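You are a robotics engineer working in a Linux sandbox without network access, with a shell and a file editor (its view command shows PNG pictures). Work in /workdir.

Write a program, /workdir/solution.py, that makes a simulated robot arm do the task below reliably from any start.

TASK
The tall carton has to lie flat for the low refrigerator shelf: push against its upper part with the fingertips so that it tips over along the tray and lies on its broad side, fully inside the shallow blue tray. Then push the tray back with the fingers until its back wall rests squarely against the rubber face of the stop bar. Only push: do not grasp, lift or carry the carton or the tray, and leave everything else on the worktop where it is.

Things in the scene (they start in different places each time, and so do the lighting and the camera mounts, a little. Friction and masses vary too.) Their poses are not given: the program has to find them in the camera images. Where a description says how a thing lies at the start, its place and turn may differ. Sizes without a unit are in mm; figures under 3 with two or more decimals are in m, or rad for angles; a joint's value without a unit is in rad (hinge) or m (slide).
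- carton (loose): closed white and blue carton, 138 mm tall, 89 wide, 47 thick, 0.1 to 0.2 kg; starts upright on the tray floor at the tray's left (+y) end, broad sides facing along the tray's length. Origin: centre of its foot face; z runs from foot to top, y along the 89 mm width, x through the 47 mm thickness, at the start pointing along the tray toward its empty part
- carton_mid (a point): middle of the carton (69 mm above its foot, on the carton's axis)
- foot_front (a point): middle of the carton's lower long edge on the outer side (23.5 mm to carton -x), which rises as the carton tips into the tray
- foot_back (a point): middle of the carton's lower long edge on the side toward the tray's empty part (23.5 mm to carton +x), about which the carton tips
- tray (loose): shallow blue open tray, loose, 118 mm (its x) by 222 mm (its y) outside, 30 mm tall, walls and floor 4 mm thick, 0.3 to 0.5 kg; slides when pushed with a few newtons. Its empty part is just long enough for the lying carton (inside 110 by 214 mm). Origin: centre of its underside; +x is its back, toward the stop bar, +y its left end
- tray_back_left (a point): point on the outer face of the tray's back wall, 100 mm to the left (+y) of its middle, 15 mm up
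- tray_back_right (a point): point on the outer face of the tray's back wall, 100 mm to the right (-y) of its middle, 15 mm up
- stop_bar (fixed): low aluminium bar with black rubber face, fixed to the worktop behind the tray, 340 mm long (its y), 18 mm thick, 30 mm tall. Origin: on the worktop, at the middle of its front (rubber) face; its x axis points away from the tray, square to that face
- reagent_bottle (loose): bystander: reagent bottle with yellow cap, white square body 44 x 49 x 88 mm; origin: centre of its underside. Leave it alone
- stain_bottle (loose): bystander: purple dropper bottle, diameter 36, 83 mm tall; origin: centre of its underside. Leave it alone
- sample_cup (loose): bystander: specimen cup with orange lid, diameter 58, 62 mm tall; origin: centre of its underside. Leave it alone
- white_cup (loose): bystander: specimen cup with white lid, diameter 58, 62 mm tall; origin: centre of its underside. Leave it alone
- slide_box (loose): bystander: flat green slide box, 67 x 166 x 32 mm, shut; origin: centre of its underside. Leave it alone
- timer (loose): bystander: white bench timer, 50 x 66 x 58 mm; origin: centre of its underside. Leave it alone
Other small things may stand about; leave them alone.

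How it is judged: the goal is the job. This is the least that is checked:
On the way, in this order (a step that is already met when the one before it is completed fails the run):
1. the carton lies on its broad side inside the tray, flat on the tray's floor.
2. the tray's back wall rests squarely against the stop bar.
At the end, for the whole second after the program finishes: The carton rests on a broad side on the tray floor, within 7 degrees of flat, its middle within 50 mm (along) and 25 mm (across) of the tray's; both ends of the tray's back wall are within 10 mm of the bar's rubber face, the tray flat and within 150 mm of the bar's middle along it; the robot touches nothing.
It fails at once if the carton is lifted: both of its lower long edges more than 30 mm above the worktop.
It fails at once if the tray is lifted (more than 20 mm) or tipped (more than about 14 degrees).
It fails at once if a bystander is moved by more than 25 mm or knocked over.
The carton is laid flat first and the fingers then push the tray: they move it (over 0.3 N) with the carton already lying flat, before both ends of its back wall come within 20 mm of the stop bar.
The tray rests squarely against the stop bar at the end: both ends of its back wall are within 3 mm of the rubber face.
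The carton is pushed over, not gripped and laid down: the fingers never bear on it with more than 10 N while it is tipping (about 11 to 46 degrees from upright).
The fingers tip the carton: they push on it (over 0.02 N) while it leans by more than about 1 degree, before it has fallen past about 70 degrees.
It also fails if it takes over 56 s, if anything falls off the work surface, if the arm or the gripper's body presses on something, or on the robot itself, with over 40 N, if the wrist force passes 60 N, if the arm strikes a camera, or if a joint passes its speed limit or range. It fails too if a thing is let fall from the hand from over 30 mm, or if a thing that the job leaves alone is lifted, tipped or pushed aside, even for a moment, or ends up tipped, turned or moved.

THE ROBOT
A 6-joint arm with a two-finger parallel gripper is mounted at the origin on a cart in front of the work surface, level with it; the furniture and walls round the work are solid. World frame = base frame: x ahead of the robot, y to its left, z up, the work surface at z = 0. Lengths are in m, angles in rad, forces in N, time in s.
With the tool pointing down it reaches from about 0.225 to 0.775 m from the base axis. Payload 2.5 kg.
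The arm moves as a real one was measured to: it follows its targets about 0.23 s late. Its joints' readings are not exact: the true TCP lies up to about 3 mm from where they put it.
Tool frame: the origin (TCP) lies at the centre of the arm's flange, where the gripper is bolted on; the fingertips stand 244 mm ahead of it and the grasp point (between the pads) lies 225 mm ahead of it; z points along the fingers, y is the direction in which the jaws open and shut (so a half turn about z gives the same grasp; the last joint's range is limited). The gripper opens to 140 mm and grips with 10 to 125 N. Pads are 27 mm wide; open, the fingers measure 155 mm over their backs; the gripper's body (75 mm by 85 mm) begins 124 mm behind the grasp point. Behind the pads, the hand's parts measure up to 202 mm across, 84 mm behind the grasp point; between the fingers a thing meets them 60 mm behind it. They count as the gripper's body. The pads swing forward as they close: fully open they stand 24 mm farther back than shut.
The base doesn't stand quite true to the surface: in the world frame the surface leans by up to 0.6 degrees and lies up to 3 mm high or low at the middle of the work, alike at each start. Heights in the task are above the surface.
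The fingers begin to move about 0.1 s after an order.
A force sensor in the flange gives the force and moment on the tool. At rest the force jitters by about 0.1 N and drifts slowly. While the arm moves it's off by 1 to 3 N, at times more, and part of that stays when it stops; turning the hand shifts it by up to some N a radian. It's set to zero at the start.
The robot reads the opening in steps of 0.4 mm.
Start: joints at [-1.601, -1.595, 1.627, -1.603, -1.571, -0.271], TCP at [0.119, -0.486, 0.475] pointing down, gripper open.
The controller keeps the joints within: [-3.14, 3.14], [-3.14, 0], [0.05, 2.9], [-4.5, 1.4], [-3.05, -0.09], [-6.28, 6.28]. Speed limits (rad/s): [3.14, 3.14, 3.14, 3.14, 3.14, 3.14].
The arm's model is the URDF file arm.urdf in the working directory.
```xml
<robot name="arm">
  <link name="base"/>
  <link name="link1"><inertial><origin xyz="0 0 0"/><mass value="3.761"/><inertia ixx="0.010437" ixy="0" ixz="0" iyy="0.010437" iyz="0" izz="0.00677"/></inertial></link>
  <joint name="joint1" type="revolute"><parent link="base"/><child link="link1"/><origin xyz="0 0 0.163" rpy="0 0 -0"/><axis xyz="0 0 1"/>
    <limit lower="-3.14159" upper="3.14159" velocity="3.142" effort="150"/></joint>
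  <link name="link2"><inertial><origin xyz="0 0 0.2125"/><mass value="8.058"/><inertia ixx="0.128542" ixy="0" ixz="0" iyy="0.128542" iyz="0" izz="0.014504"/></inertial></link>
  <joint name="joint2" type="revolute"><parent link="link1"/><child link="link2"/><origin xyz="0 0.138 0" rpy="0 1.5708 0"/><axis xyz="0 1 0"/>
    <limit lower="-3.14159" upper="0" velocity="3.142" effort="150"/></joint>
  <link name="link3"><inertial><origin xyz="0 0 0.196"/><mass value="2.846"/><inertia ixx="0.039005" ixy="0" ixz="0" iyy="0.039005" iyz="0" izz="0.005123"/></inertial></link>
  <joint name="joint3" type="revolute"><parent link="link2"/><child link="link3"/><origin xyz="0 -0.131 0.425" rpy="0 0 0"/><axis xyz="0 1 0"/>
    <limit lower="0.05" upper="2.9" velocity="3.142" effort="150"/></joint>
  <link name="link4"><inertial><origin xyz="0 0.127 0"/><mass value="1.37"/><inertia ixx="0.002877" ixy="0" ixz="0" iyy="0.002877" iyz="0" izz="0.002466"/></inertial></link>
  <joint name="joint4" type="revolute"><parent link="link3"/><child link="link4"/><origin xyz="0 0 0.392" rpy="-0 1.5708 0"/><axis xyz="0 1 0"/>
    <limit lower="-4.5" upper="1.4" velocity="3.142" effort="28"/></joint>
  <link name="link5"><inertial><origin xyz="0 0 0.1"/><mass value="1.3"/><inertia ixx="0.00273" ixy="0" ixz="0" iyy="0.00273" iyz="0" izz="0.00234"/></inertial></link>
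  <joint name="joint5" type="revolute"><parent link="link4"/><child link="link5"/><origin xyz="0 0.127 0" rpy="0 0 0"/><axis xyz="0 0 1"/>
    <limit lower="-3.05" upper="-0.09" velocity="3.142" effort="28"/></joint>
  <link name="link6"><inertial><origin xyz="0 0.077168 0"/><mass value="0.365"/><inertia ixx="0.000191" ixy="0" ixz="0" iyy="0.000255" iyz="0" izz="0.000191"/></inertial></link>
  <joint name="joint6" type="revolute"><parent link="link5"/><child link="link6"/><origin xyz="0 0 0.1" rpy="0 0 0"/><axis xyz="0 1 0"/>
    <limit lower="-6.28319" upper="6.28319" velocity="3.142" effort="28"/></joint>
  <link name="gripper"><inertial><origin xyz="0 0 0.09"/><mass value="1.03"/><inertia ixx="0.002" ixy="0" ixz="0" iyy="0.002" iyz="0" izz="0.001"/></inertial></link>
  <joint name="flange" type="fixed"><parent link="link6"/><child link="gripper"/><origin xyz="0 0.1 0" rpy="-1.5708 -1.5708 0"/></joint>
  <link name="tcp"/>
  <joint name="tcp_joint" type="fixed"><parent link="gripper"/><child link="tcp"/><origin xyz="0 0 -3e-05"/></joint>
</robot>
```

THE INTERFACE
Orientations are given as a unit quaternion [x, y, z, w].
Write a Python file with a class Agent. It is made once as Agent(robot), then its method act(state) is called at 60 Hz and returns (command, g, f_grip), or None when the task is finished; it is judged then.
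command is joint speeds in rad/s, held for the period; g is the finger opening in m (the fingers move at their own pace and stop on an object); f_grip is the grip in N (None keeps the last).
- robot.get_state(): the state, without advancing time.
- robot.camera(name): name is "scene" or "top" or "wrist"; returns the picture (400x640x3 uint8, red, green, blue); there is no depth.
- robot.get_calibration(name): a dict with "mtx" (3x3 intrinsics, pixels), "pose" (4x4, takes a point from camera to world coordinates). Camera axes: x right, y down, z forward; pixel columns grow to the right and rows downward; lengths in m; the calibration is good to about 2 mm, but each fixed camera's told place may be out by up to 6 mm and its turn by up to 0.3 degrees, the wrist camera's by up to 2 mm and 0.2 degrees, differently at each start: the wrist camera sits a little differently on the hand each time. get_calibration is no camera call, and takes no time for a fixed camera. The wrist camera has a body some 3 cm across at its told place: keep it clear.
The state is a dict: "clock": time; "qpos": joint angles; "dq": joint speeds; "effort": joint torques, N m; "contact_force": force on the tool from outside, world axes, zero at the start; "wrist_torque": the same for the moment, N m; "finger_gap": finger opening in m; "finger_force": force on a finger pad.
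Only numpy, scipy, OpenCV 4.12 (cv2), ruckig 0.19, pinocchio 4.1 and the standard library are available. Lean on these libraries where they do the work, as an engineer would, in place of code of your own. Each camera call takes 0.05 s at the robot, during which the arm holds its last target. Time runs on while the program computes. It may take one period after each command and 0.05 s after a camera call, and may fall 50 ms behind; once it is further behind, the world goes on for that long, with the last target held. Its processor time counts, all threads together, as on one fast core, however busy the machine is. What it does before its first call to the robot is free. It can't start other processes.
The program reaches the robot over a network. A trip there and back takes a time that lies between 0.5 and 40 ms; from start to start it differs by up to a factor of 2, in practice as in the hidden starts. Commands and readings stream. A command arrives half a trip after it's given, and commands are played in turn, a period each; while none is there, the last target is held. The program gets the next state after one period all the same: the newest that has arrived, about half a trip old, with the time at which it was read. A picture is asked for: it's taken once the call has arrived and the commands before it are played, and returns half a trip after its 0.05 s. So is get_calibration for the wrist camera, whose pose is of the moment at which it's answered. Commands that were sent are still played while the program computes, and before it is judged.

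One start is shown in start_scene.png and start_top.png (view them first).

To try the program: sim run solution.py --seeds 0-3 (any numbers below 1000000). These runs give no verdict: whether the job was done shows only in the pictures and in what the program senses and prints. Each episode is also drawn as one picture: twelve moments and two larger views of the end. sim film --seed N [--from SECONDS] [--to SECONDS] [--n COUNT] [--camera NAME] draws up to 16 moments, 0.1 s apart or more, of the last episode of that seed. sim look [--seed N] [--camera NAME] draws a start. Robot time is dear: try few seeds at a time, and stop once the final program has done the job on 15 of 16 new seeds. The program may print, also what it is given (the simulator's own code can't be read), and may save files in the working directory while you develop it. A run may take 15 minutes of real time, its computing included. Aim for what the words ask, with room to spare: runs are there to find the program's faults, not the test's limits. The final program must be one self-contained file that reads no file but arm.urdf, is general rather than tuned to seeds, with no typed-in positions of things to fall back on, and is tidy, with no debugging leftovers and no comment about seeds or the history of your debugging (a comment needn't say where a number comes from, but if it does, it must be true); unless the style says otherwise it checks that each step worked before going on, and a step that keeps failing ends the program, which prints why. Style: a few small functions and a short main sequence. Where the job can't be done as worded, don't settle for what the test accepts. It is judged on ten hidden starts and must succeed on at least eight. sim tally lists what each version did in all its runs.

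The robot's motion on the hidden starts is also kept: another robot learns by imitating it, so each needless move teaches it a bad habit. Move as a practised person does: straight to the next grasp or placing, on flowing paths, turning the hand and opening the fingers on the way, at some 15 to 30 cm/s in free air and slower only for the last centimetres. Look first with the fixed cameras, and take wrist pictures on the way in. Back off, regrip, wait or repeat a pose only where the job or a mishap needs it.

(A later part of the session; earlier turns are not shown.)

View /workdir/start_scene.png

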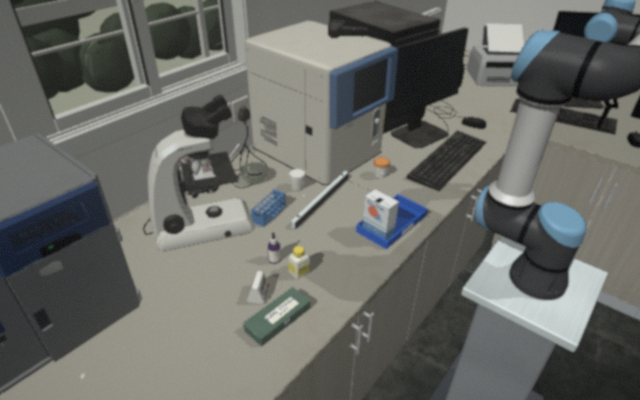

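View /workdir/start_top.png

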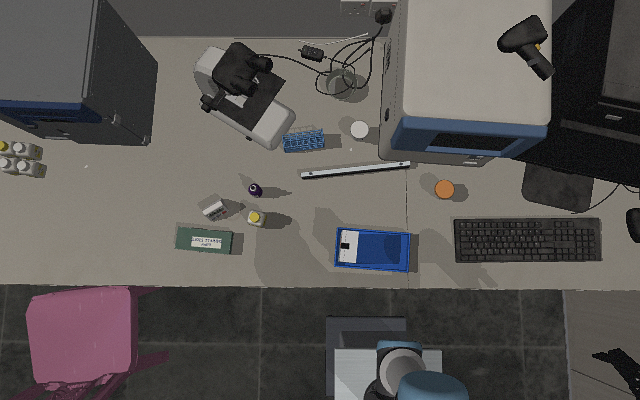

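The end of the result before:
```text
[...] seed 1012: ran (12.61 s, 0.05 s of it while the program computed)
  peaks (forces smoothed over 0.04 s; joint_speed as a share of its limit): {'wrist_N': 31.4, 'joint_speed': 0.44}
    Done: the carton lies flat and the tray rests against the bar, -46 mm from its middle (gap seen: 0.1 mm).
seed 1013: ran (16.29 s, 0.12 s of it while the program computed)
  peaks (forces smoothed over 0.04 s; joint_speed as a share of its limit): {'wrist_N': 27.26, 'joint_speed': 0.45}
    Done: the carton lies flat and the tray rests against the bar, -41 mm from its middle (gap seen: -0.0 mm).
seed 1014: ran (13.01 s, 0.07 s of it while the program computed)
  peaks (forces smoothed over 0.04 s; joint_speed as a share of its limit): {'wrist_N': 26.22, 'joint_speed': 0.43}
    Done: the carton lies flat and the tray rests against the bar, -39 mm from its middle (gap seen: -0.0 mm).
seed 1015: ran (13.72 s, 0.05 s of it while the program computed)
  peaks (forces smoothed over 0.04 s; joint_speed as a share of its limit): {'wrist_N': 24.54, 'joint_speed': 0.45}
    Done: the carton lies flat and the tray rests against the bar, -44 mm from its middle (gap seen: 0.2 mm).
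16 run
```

```bash
cd /workdir; for s in $(seq 1000 1015); do p=$(sim film --seed $s --camera top --n 2 | awk '{print $2}'); cp $p cmp_$s.png; done; python - <<'E'
import cv2,glob,numpy as np
t=[]
for s in range(1000,1016):
    im=cv2.imread(glob.glob(f'pics/film_*_{s}.png')[0]);t.append(cv2.resize(im[675:915,:600],None,fx=.8,fy=.8))
cv2.imwrite('e1.png',np.vstack([np.hstack(t[i:i+4]) for i in range(0,16,4)]))
t=[]
for s in [*range(1000,1016),331,379,377,327]:
    im=cv2.imread(f'cmp_{s}.png');a,b=im[:,:600],im[:,600:]
    o=(a*.6).astype(np.uint8);o[cv2.absdiff(a,b).max(2)>25]=(0,0,255);o=o[130:345,110:560].copy();cv2.putText(o,str(s),(3,18),0,.6,(0,255,255),2);t.append(o)
cv2.imwrite('e2.png',np.vstack([np.hstack(t[i:i+4]) for i in range(0,20,4)]))
E
sed -n 140,500p solution.py; sim tally | tail -20
```

View /workdir/e1.png

View /workdir/e2.png

```text
def brightness(image):
    """The red channel, in which the tray is dark."""
    return image[..., 0] / 255


def blueness(image):
    """1 for the tray's saturated blue, in light or shade; 0 for anything grey."""
    red, _, blue = cv2.split(image)
    return np.clip(((blue - red) / (blue + 15) - 0.1) / 0.3, 0, 1)


def rectify(image, projection, pose, z, half, res):
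    """Map of the plane at height z round `pose`: columns along its x, rows along its y."""
    n = np.round(np.array(half) / res).astype(int)
    plane = np.zeros((4, 3))
    plane[:2, :2] = turn(pose[2]) * res
    plane[:, 2] = *offset(pose, *(-n * res))[:2], z, 1
    return cv2.warpPerspective(image, projection @ plane, tuple(2 * n + 1),
                               flags=cv2.INTER_LINEAR | cv2.WARP_INVERSE_MAP)


def render(pattern, res):
    """Kernel for a list of weighted rectangles (x0, x1, y0, y1, weight), and its half size."""
    def cover(t, lo, hi):
        return np.clip(np.minimum(t - lo, hi - t) / res + 0.5, 0, 1)

    n = np.ceil(np.abs(pattern)[:, :4].max(0).reshape(2, 2).max(1) / res)
    x, y = (np.arange(-k, k + 1) * res for k in n)
    kernel = sum(w * np.outer(cover(y, y0, y1), cover(x, x0, x1)) for x0, x1, y0, y1, w in pattern)
    return np.float32(kernel / kernel[kernel > 0].sum()), n * res


def outline(size_x, size_y, band):
    """Pattern for a rectangle that is brighter just inside its edge than just outside."""
    x, y = size_x / 2, size_y / 2
    return [(-x - d, x + d, -y - d, y + d, w) for d, w in ((-band, -1), (0, 2), (band, -1))]


def edge(x, length, band):
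    """Pattern for a line along y that is brighter on its +x side (-x for a negative band)."""
    return [(*sorted((x, x + side * band)), -length / 2, length / 2, side) for side in (1, -1)]


def match(image, projection, z, pattern, guess, reach, degrees):
    """Best pose near `guess`, and its contrast, of a flat pattern at height z."""
    coarse, fine = 0.003, 0.001
    kernel, half = render(pattern, coarse)
    steps = np.round(np.array(reach) / coarse)
    found = []
    for yaw in np.radians(np.arange(-degrees, degrees + 1, 2)):
        frame = offset(guess, 0, 0, yaw)
        patch = rectify(image, projection, frame, z, half + steps * coarse, coarse)
        _, contrast, _, at = cv2.minMaxLoc(cv2.matchTemplate(patch, kernel, cv2.TM_CCORR))
        found.append((contrast, offset(frame, *((at - steps) * coarse))))
    rough = max(found, key=lambda f: f[0])[1]

    def pose(d):
        return offset(rough, *(d * (fine, fine, 0.005)))

    kernel, half = render(pattern, fine)
    best = minimize(lambda d: -np.vdot(kernel, rectify(image, projection, pose(d), z, half, fine)),
                    np.zeros(3), method="Nelder-Mead",
                    options={"initial_simplex": 2 * np.eye(4, 3) - 0.5, "xatol": 0.2, "fatol": 1e-3})
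    return pose(best.x), -best.fun


def spot_tray(view):
    """Rough pose of the blue patch that has the tray's size."""
    image, projection = view
    res, half, centre = 0.003, (0.4, 0.8), np.array([0.4, 0.0, 0.0])
    mask = rectify(blueness(image), projection, centre, RIM, half, res) > 0.6
    contours, _ = cv2.findContours(np.uint8(mask), cv2.RETR_EXTERNAL, cv2.CHAIN_APPROX_SIMPLE)
    for contour in sorted(contours, key=cv2.contourArea, reverse=True):
        middle, size, angle = cv2.minAreaRect(contour)
        if np.allclose(np.sort(size) * res, (TRAY_WIDE, TRAY_LONG), atol=0.025):
            yaw = (angle + 90 * (size[0] > size[1]) + 90) % 180 - 90
            return offset(centre, *(np.array(middle) * res - half), np.radians(yaw))
    raise Failure("the tray is not in view")


def spot_bar(view, tray):
    """Rough pose of the bar: a thin dark line beside a thin light one, somewhere behind the tray."""
    image, projection = view
    light, wider_than_bar = brightness(image), np.ones((9, 9), np.uint8)
    lines = (cv2.morphologyEx(light, cv2.MORPH_TOPHAT, wider_than_bar)
             - cv2.morphologyEx(light, cv2.MORPH_BLACKHAT, wider_than_bar))
    behind = np.r_[tray[:2] + (0.2, 0), 0]
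    return match(lines, projection, BAR_TALL, edge(RUBBER, BAR_LONG, 0.005), behind, (0.15, 0.36), 16)[0]


def find_tray(view, guess):
    image, projection = view
    pose, contrast = match(blueness(image), projection, RIM, outline(TRAY_WIDE, TRAY_LONG, WALL),
                           guess, (0.03, 0.03), 8)
    if contrast < 0.25:
        raise Failure("the tray is not where it should be")
    return pose


def find_bar(view, guess):
    """Pose of the bar, from the edge between its black rubber and its light top."""
    image, projection = view
    pose, contrast = match(brightness(image), projection, BAR_TALL, edge(RUBBER, BAR_LONG, 0.005),
                           guess, (0.015, 0.03), 2)
    if contrast < 0.1:
        raise Failure("the stop bar is not in view")
    return pose


def find_obstacles(view, tray):
    """Points (x, y) on the outlines of the coloured lids, caps and boxes round the tray."""
    image, projection = view
    res, half, lid_height = 0.003, (0.39, 0.6), 0.06
    patch = rectify(image, projection, tray, lid_height, half, res)
    coloured = np.uint8(np.ptp(patch, axis=2) > 0.33 * (patch.max(axis=2) + 25))
    coloured = cv2.morphologyEx(coloured, cv2.MORPH_OPEN, np.ones((3, 3), np.uint8))
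    contours, _ = cv2.findContours(coloured, cv2.RETR_EXTERNAL, cv2.CHAIN_APPROX_NONE)
    points = (np.vstack(contours)[:, 0] * res - half) @ turn(tray[2]).T + tray[:2]
    return points[distances(points, tray) > 0.016]


def find_upright_carton(view, tray):
    """Place (x, y) of the carton in the tray's frame, from its white top."""
    image, projection = view
    pose, contrast = match(brightness(image), projection, WALL + CARTON_TALL,
                           outline(CARTON_WIDE, CARTON_THICK, 0.006),
                           offset(tray, 0, INNER_END - CARTON_THICK / 2), (0.015, 0.025), 4)
    if contrast < 0.05:
        raise Failure("no carton stands at the tray's left end")
    return relative(pose, tray)[:2]


def find_fallen_carton(view, tray):
    """How the carton lies ("flat", "propped" on the end wall, or None), and its y in the tray."""
    image, projection = view
    foot = offset(tray, 0, CARTON_TALL - INNER_END)
    hinge = pin.SE3(pin.rpy.rpyToMatrix(0, 0, tray[2]), np.r_[foot[:2], WALL])
    slope = pin.SE3(pin.rpy.rpyToMatrix(-np.arcsin((RIM - WALL) / CARTON_TALL), 0, 0), np.zeros(3))
    sloped = projection @ (hinge * slope * hinge.inverse()).homogeneous

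    def fit(plane, middle, reach):
        pose, contrast = match(brightness(image), plane, WALL + CARTON_THICK, outline(CARTON_WIDE, CARTON_TALL, 0.004),
                               offset(tray, 0, middle), (0.012, reach), 8)
        return contrast, relative(pose, tray)[1]

    flat, y_flat = fit(projection, 0, 0.039)
    propped, y_propped = fit(sloped, -0.065, 0.027)
    if max(flat, propped) < 0.12:
        return None, None
    # The print on a flat carton fits the sloping outline in part, so that has to win clearly.
    return ("propped", y_propped) if propped > 1.3 * flat else ("flat", y_flat)


def measure_gap(view, tray, bar):
    """The wider of the gaps between the rubber face and the ends of the tray's back wall."""
    image, projection = view
    blue = (image[..., 2] - image[..., 0]) / 255    # linear, so that blur does not shift the edge
    wall, _ = match(blue, projection, RIM, edge(TRAY_WIDE / 2, TRAY_LONG, -WALL), tray, (0, 0), 0)
    return max(-relative(offset(wall, TRAY_WIDE / 2, y), bar)[0] for y in (0.1, -0.1))


# ------------------------------------------------------------------ motion

def path(start, legs, blend=0.45):
    """Hand poses, one per period, along straight legs (pose, speed) with rounded corners."""
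    points = np.array([start] + [pose for pose, _ in legs])
    lengths = np.linalg.norm(np.diff(points, axis=0) * (1, 1, 0.2, 1, 0), axis=1)    # 1 rad counts as 0.2 m
    times = np.r_[0, np.cumsum(lengths / [speed for _, speed in legs])]
    clock = np.arange(-blend / 2, times[-1] + blend / 2 + DT, DT)
    poses = np.column_stack([np.interp(clock, times, column) for column in points.T])
    window = np.hanning(2 * int(blend / DT / 2) + 1)
    return convolve1d(poses, window / window.sum(), axis=0, mode="nearest")


class Arm:
    """Turns hand poses into joint speeds, and keeps the latest readings."""

    def __init__(self):
        self.model = pin.buildModelFromUrdf("arm.urdf")
        self.data = self.model.createData()
        self.tcp = self.model.getFrameId("tcp")
        self.joints = None                  # as read
        self.target = self.pose = None      # joint angles and hand pose, as commanded
        self.readings = deque(maxlen=12)

    def sense(self, state):
        self.joints = np.array(state["qpos"])
        self.readings.append(np.r_[state["contact_force"][:2], state["wrist_torque"][2]])
        if self.target is None:
            x, y, z = self.flange(self.joints).translation
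            self.target, self.pose = self.joints, hand((x, y, self.yaw()), z - TIP_OPEN, OPEN)

    def wrench(self, samples):
        """Horizontal force and moment about the vertical, averaged over the last samples."""
        return np.mean(list(self.readings)[-samples:], axis=0)

    def flange(self, q):
        pin.framesForwardKinematics(self.model, self.data, q)
        return self.data.oMf[self.tcp]

    def yaw(self):
        """The hand's heading as read, which lags behind the commanded one."""
        return pin.rpy.matrixToRpy(self.flange(self.joints).rotation)[2]

    def command(self, pose):
        x, y, yaw, height, opening = self.pose = pose
        fingers = TIP_SHUT - (TIP_SHUT - TIP_OPEN) * (opening / OPEN) ** 2.5    # they swing back on arcs
        goal = pin.SE3(pin.rpy.rpyToMatrix(np.pi, 0, yaw), np.array([x, y, height + fingers]))
        q = self.target.copy()
        for _ in range(2):
            error = pin.log6(self.flange(q).actInv(goal)).vector
            q += np.linalg.solve(pin.computeFrameJacobian(self.model, self.data, q, self.tcp), error)
        speed = (q - self.target) / DT
        speed /= max(1, np.abs(speed).max() / MAX_JOINT_SPEED)
        self.target = self.target + speed * DT
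        return speed, min(opening, OPEN), GRIP

    def move(self, legs, settle=0.0):
        """Follow the legs, then give the arm `settle` seconds to catch up."""
        poses = path(self.pose, legs)
        for pose in [*poses] + [poses[-1]] * round(settle / DT):
            yield self.command(pose)
            if np.linalg.norm(self.wrench(3)[:2]) > MAX_FORCE:
                raise Failure("the hand ran into something")


# ----------------------------------------------------------------- the job

def tip_carton(arm, carton):
    """Pass over the carton, dip behind it and push its upper part past the balance point."""
    def behind(clear, above_top):
        return hand(offset(carton, 0, (CARTON_THICK + PAD_WIDE) / 2 + clear, ACROSS),
                    WALL + CARTON_TALL + above_top, NARROW)

    yield from arm.move([(behind(-0.07, 0.035), FAST), (behind(0.035, 0.025), FAST), (behind(0.035, -0.024), NEAR),
                         (behind(0.012, -0.024), NEAR), (behind(-0.075, -0.012), SLOW)], settle=0.25)


def nudge_carton(arm, tray, y):
    """Push a carton that is propped on the end wall back until it drops into the tray."""
    def against(end, height):
        return hand(offset(tray, 0, end - PAD_WIDE / 2, ACROSS), height, NARROW)

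    beyond, inside, low = y - CARTON_TALL / 2 - 0.02, 0.012 - INNER_END, RIM + 0.010
    yield from arm.move([(against(beyond, HIGH), FAST), (against(beyond, low), NEAR), (against(inside, low), SLOW / 2),
                         (against(inside, HIGH), NEAR), (against(0.04, HIGH), FAST)], settle=0.25)


def lay_carton(robot, arm, tray, place):
    """Get the carton flat on the tray's floor; return the tray's pose as the wrist camera sees it."""
    yield from tip_carton(arm, offset(tray, *place))
    for tries_left in reversed(range(TRIES)):
        view = look(robot, "wrist")
        tray = find_tray(view, tray)
        lie, y = find_fallen_carton(view, tray)
        if lie == "flat":
            return tray
        if not tries_left:
            raise Failure("the carton does not come to lie flat in the tray")
        if lie == "propped":
            yield from nudge_carton(arm, tray, y)
        else:
            yield from arm.move([(arm.pose + (0, 0, 0, 0.05, 0), NEAR)])
            yield from tip_carton(arm, offset(tray, *place))


def slide_tray(arm, route):
    """Push the tray along the route by its left end wall, and go on to above its front wall."""
    start, end = route[0], route[-1]
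    way = np.sign(relative(end, start)[1])
    yield from arm.move([(at_end(start, way, 0.011, 0.11), FAST), (at_end(start, way, 0.011, LOW + 0.015), NEAR),
                         (at_end(start, way, 0.011), SLOW), (at_end(start, way), SLOW),
                         *((at_end(pose, way), PUSHING) for pose in route[1:])])
    yield from arm.move([(at_end(end, way, 0.012, 0.10), NEAR), (at_front(end, 0.025, 0.11), FAST)], settle=0.15)


def push_tray(arm, route):
    """Come down before the tray's front wall and push it along the route with both fingers."""
    above = at_front(route[0], 0.025, min(arm.pose[3], 0.09))
    yield from arm.move([(above, FAST), (at_front(route[0], 0.025), NEAR),
                         *((at_front(pose), PUSHING) for pose in route)])


def seat_tray(arm):
    """Creep on until the whole back wall bears on the bar; return the tray's pose.

    Friction keeps the tray from squaring itself, so the hand turns it about the middle
    of its back wall until the bar's force passes through that point.
    """
    touch, firm, limit, off_centre, max_spin = 3.0, 8.0, 18.0, 0.03, 0.02    # N, N, N, m, rad/s
    depth = TRAY_WIDE + PAD_WIDE / 2
    back = offset(arm.pose[:3], depth, 0)
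    sliding = arm.wrench(12)
    for _ in range(round(5 / DT)):
        load = arm.wrench(3) - sliding
        push, across = -turn(-back[2]) @ load[:2]
        moment = load[2] + depth * across
        if push > firm and abs(moment) < off_centre * push:
            break
        spin = max_spin * np.clip(moment / (off_centre * push), -1, 1) if push > touch else 0
        back = offset(back, CREEP * (1 - push / limit) * DT, 0, spin * DT)
        yield arm.command(at_front(offset(back, -TRAY_WIDE / 2, 0)))
    back[2] = arm.yaw()    # take back the turn that the arm has not made yet
    tray = offset(back, -TRAY_WIDE / 2, 0)
    yield arm.command(at_front(tray))
    return tray


def park_tray(robot, arm, tray, bar, obstacles):
    """Get the tray squarely against the bar; return its place along the bar and the gap left."""
    for _ in range(TRIES):
        side = choose_side(tray, bar, obstacles)
        along = route_along(tray, bar, side)
        if len(along) > 1:
            yield from slide_tray(arm, along)
            tray = find_tray(look(robot, "wrist"), along[-1])
        yield from push_tray(arm, route_back(tray, bar, side))
        tray = yield from seat_tray(arm)
        yield from arm.move([(at_front(tray, 0.018, LOW + 0.004), PUSHING), (at_front(tray, 0.018, HIGH), FAST)],
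                            settle=0.25)
        view = look(robot, "wrist")
        tray, bar = find_tray(view, tray), find_bar(view, bar)
        if find_fallen_carton(view, tray)[0] != "flat":
            raise Failure("the carton no longer lies flat in the tray")
        gap = measure_gap(view, tray, bar)
        if gap < MAX_GAP and abs(relative(tray, bar)[1] - side) < 0.028:
            return relative(tray, bar)[1], gap
    raise Failure("the tray does not come to rest squarely against the bar")


def job(robot, arm):
    view = look(robot, "top")
    start = find_tray(view, spot_tray(view))
    place = find_upright_carton(view, start)
    bar = find_bar(view, spot_bar(view, start))
    obstacles = find_obstacles(view, start)

    tray = yield from lay_carton(robot, arm, start, place)
    shift = (tray - start) * (1, 1, 0)    # the top camera's error, as the wrist camera shows it
    side, gap = yield from park_tray(robot, arm, tray, bar + shift, obstacles + shift[:2])
    print(f"Done: the carton lies flat and the tray rests against the bar, {side * 1000:.0f} mm from its middle "
          f"(gap seen: {gap * 1000:.1f} mm).")


class Agent:
    def __init__(self, robot):
        self.arm = Arm()
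        self.job = job(robot, self.arm)

    def act(self, state):
        self.arm.sense(state)
        try:
            return next(self.job, None)
        except Failure as reason:
            print(f"Stopped: {reason}.")
            return None
version 1, probe.py: 8 runs, on seeds 0-7; peak wrist force 0 N, highest fall 0 mm, largest shift of a thing to be left alone 0 mm
version 2, dbg.py: 1 runs, on seeds 0; peak wrist force 28 N, highest fall 0 mm, largest shift of a thing to be left alone 0 mm
version 3, dbg.py: 4 runs, on seeds 0-3; peak wrist force 32 N, highest fall 0 mm, largest shift of a thing to be left alone 0 mm
version 4, tA.py: 1 runs, on seeds 4; peak wrist force 1 N, highest fall 0 mm, largest shift of a thing to be left alone 0 mm
version 5, tB.py: 1 runs, on seeds 5; peak wrist force 26 N, highest fall 0 mm, largest shift of a thing to be left alone 0 mm
version 6, tA.py: 1 runs, on seeds 4; peak wrist force 27 N, highest fall 0 mm, largest shift of a thing to be left alone 0 mm
version 7, tB.py: 1 runs, on seeds 6; peak wrist force 32 N, highest fall 0 mm, largest shift of a thing to be left alone 0 mm
version 8, solution.py: 16 runs, on seeds 100-115; peak wrist force 30 N, highest fall 0 mm, largest shift of a thing to be left alone 0 mm
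version 9, dbg.py: 8 runs, on seeds 102,327,331,377,379-380,442,465; peak wrist force 31 N, highest fall 0 mm, largest shift of a thing to be left alone 0 mm
version 10, tA.py: 1 runs, on seeds 6; peak wrist force 31 N, highest fall 2 mm, largest shift of a thing to be left alone 0 mm
version 11, tB.py: 1 runs, on seeds 6; peak wrist force 30 N, highest fall 0 mm, largest shift of a thing to be left alone 0 mm
version 12, solution.py as it stands: 16 runs, on seeds 1000-1015; peak wrist force 33 N, highest fall 0 mm, largest shift of a thing to be left alone 0 mm
```

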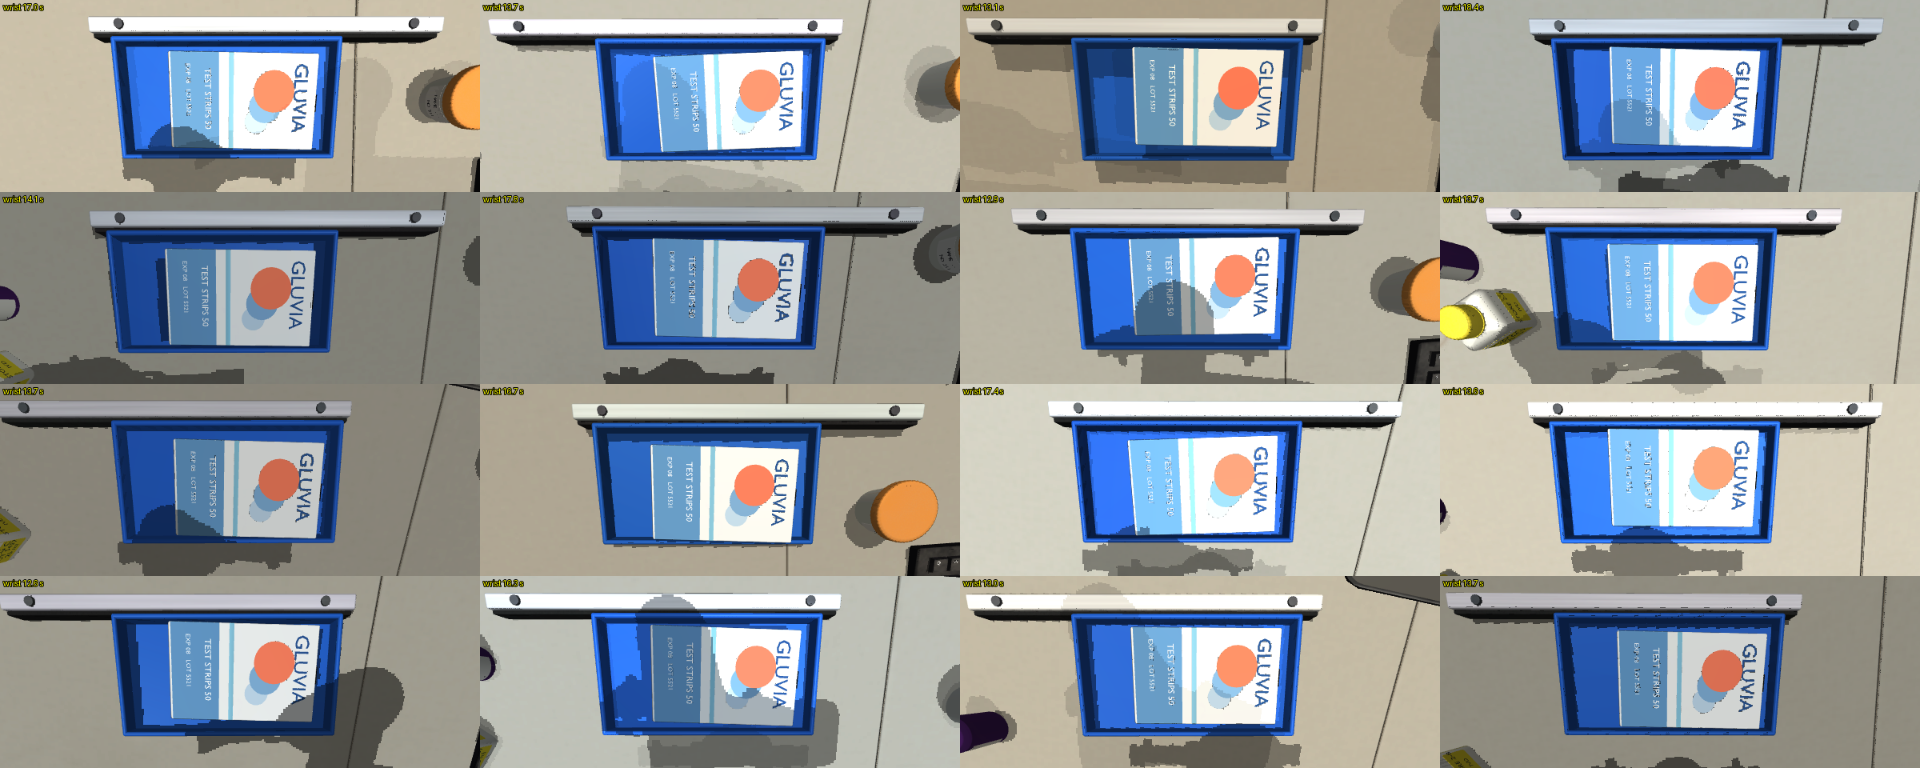

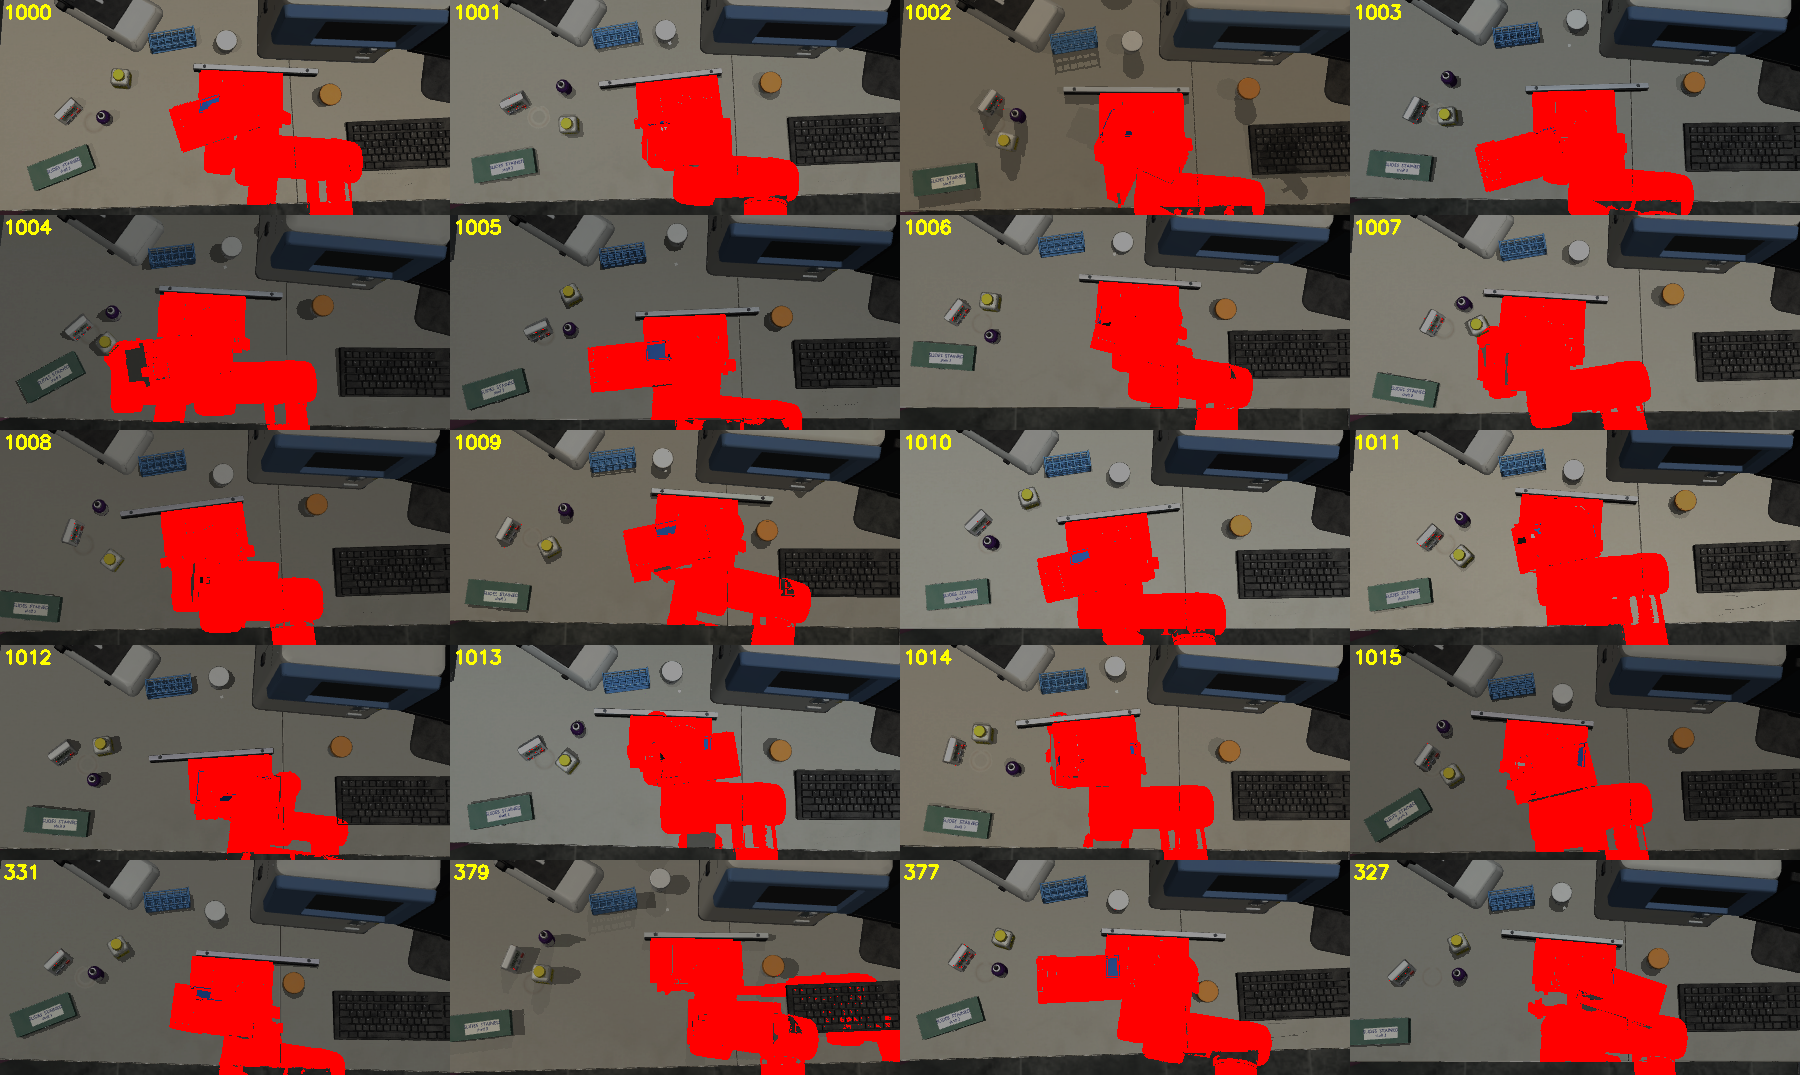

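```bash
cd /workdir; mkdir -p scratch; mv an.py dbg.py dev.py dev0.py dist.py mkdbg.py off.py plan.py probe.py tA.py tB.py tail?.txt v.py v2.py z.py z2.py cmp_*.png e?.png m*.png looks data scratch/; rm -rf __pycache__; ls; sim tally | tail -1
```

```text
arm.urdf
pics
scratch
solution.py
start_scene.png
start_top.png
version 12, solution.py as it stands: 16 runs, on seeds 1000-1015; peak wrist force 33 N, highest fall 0 mm, largest shift of a thing to be left alone 0 mm
```

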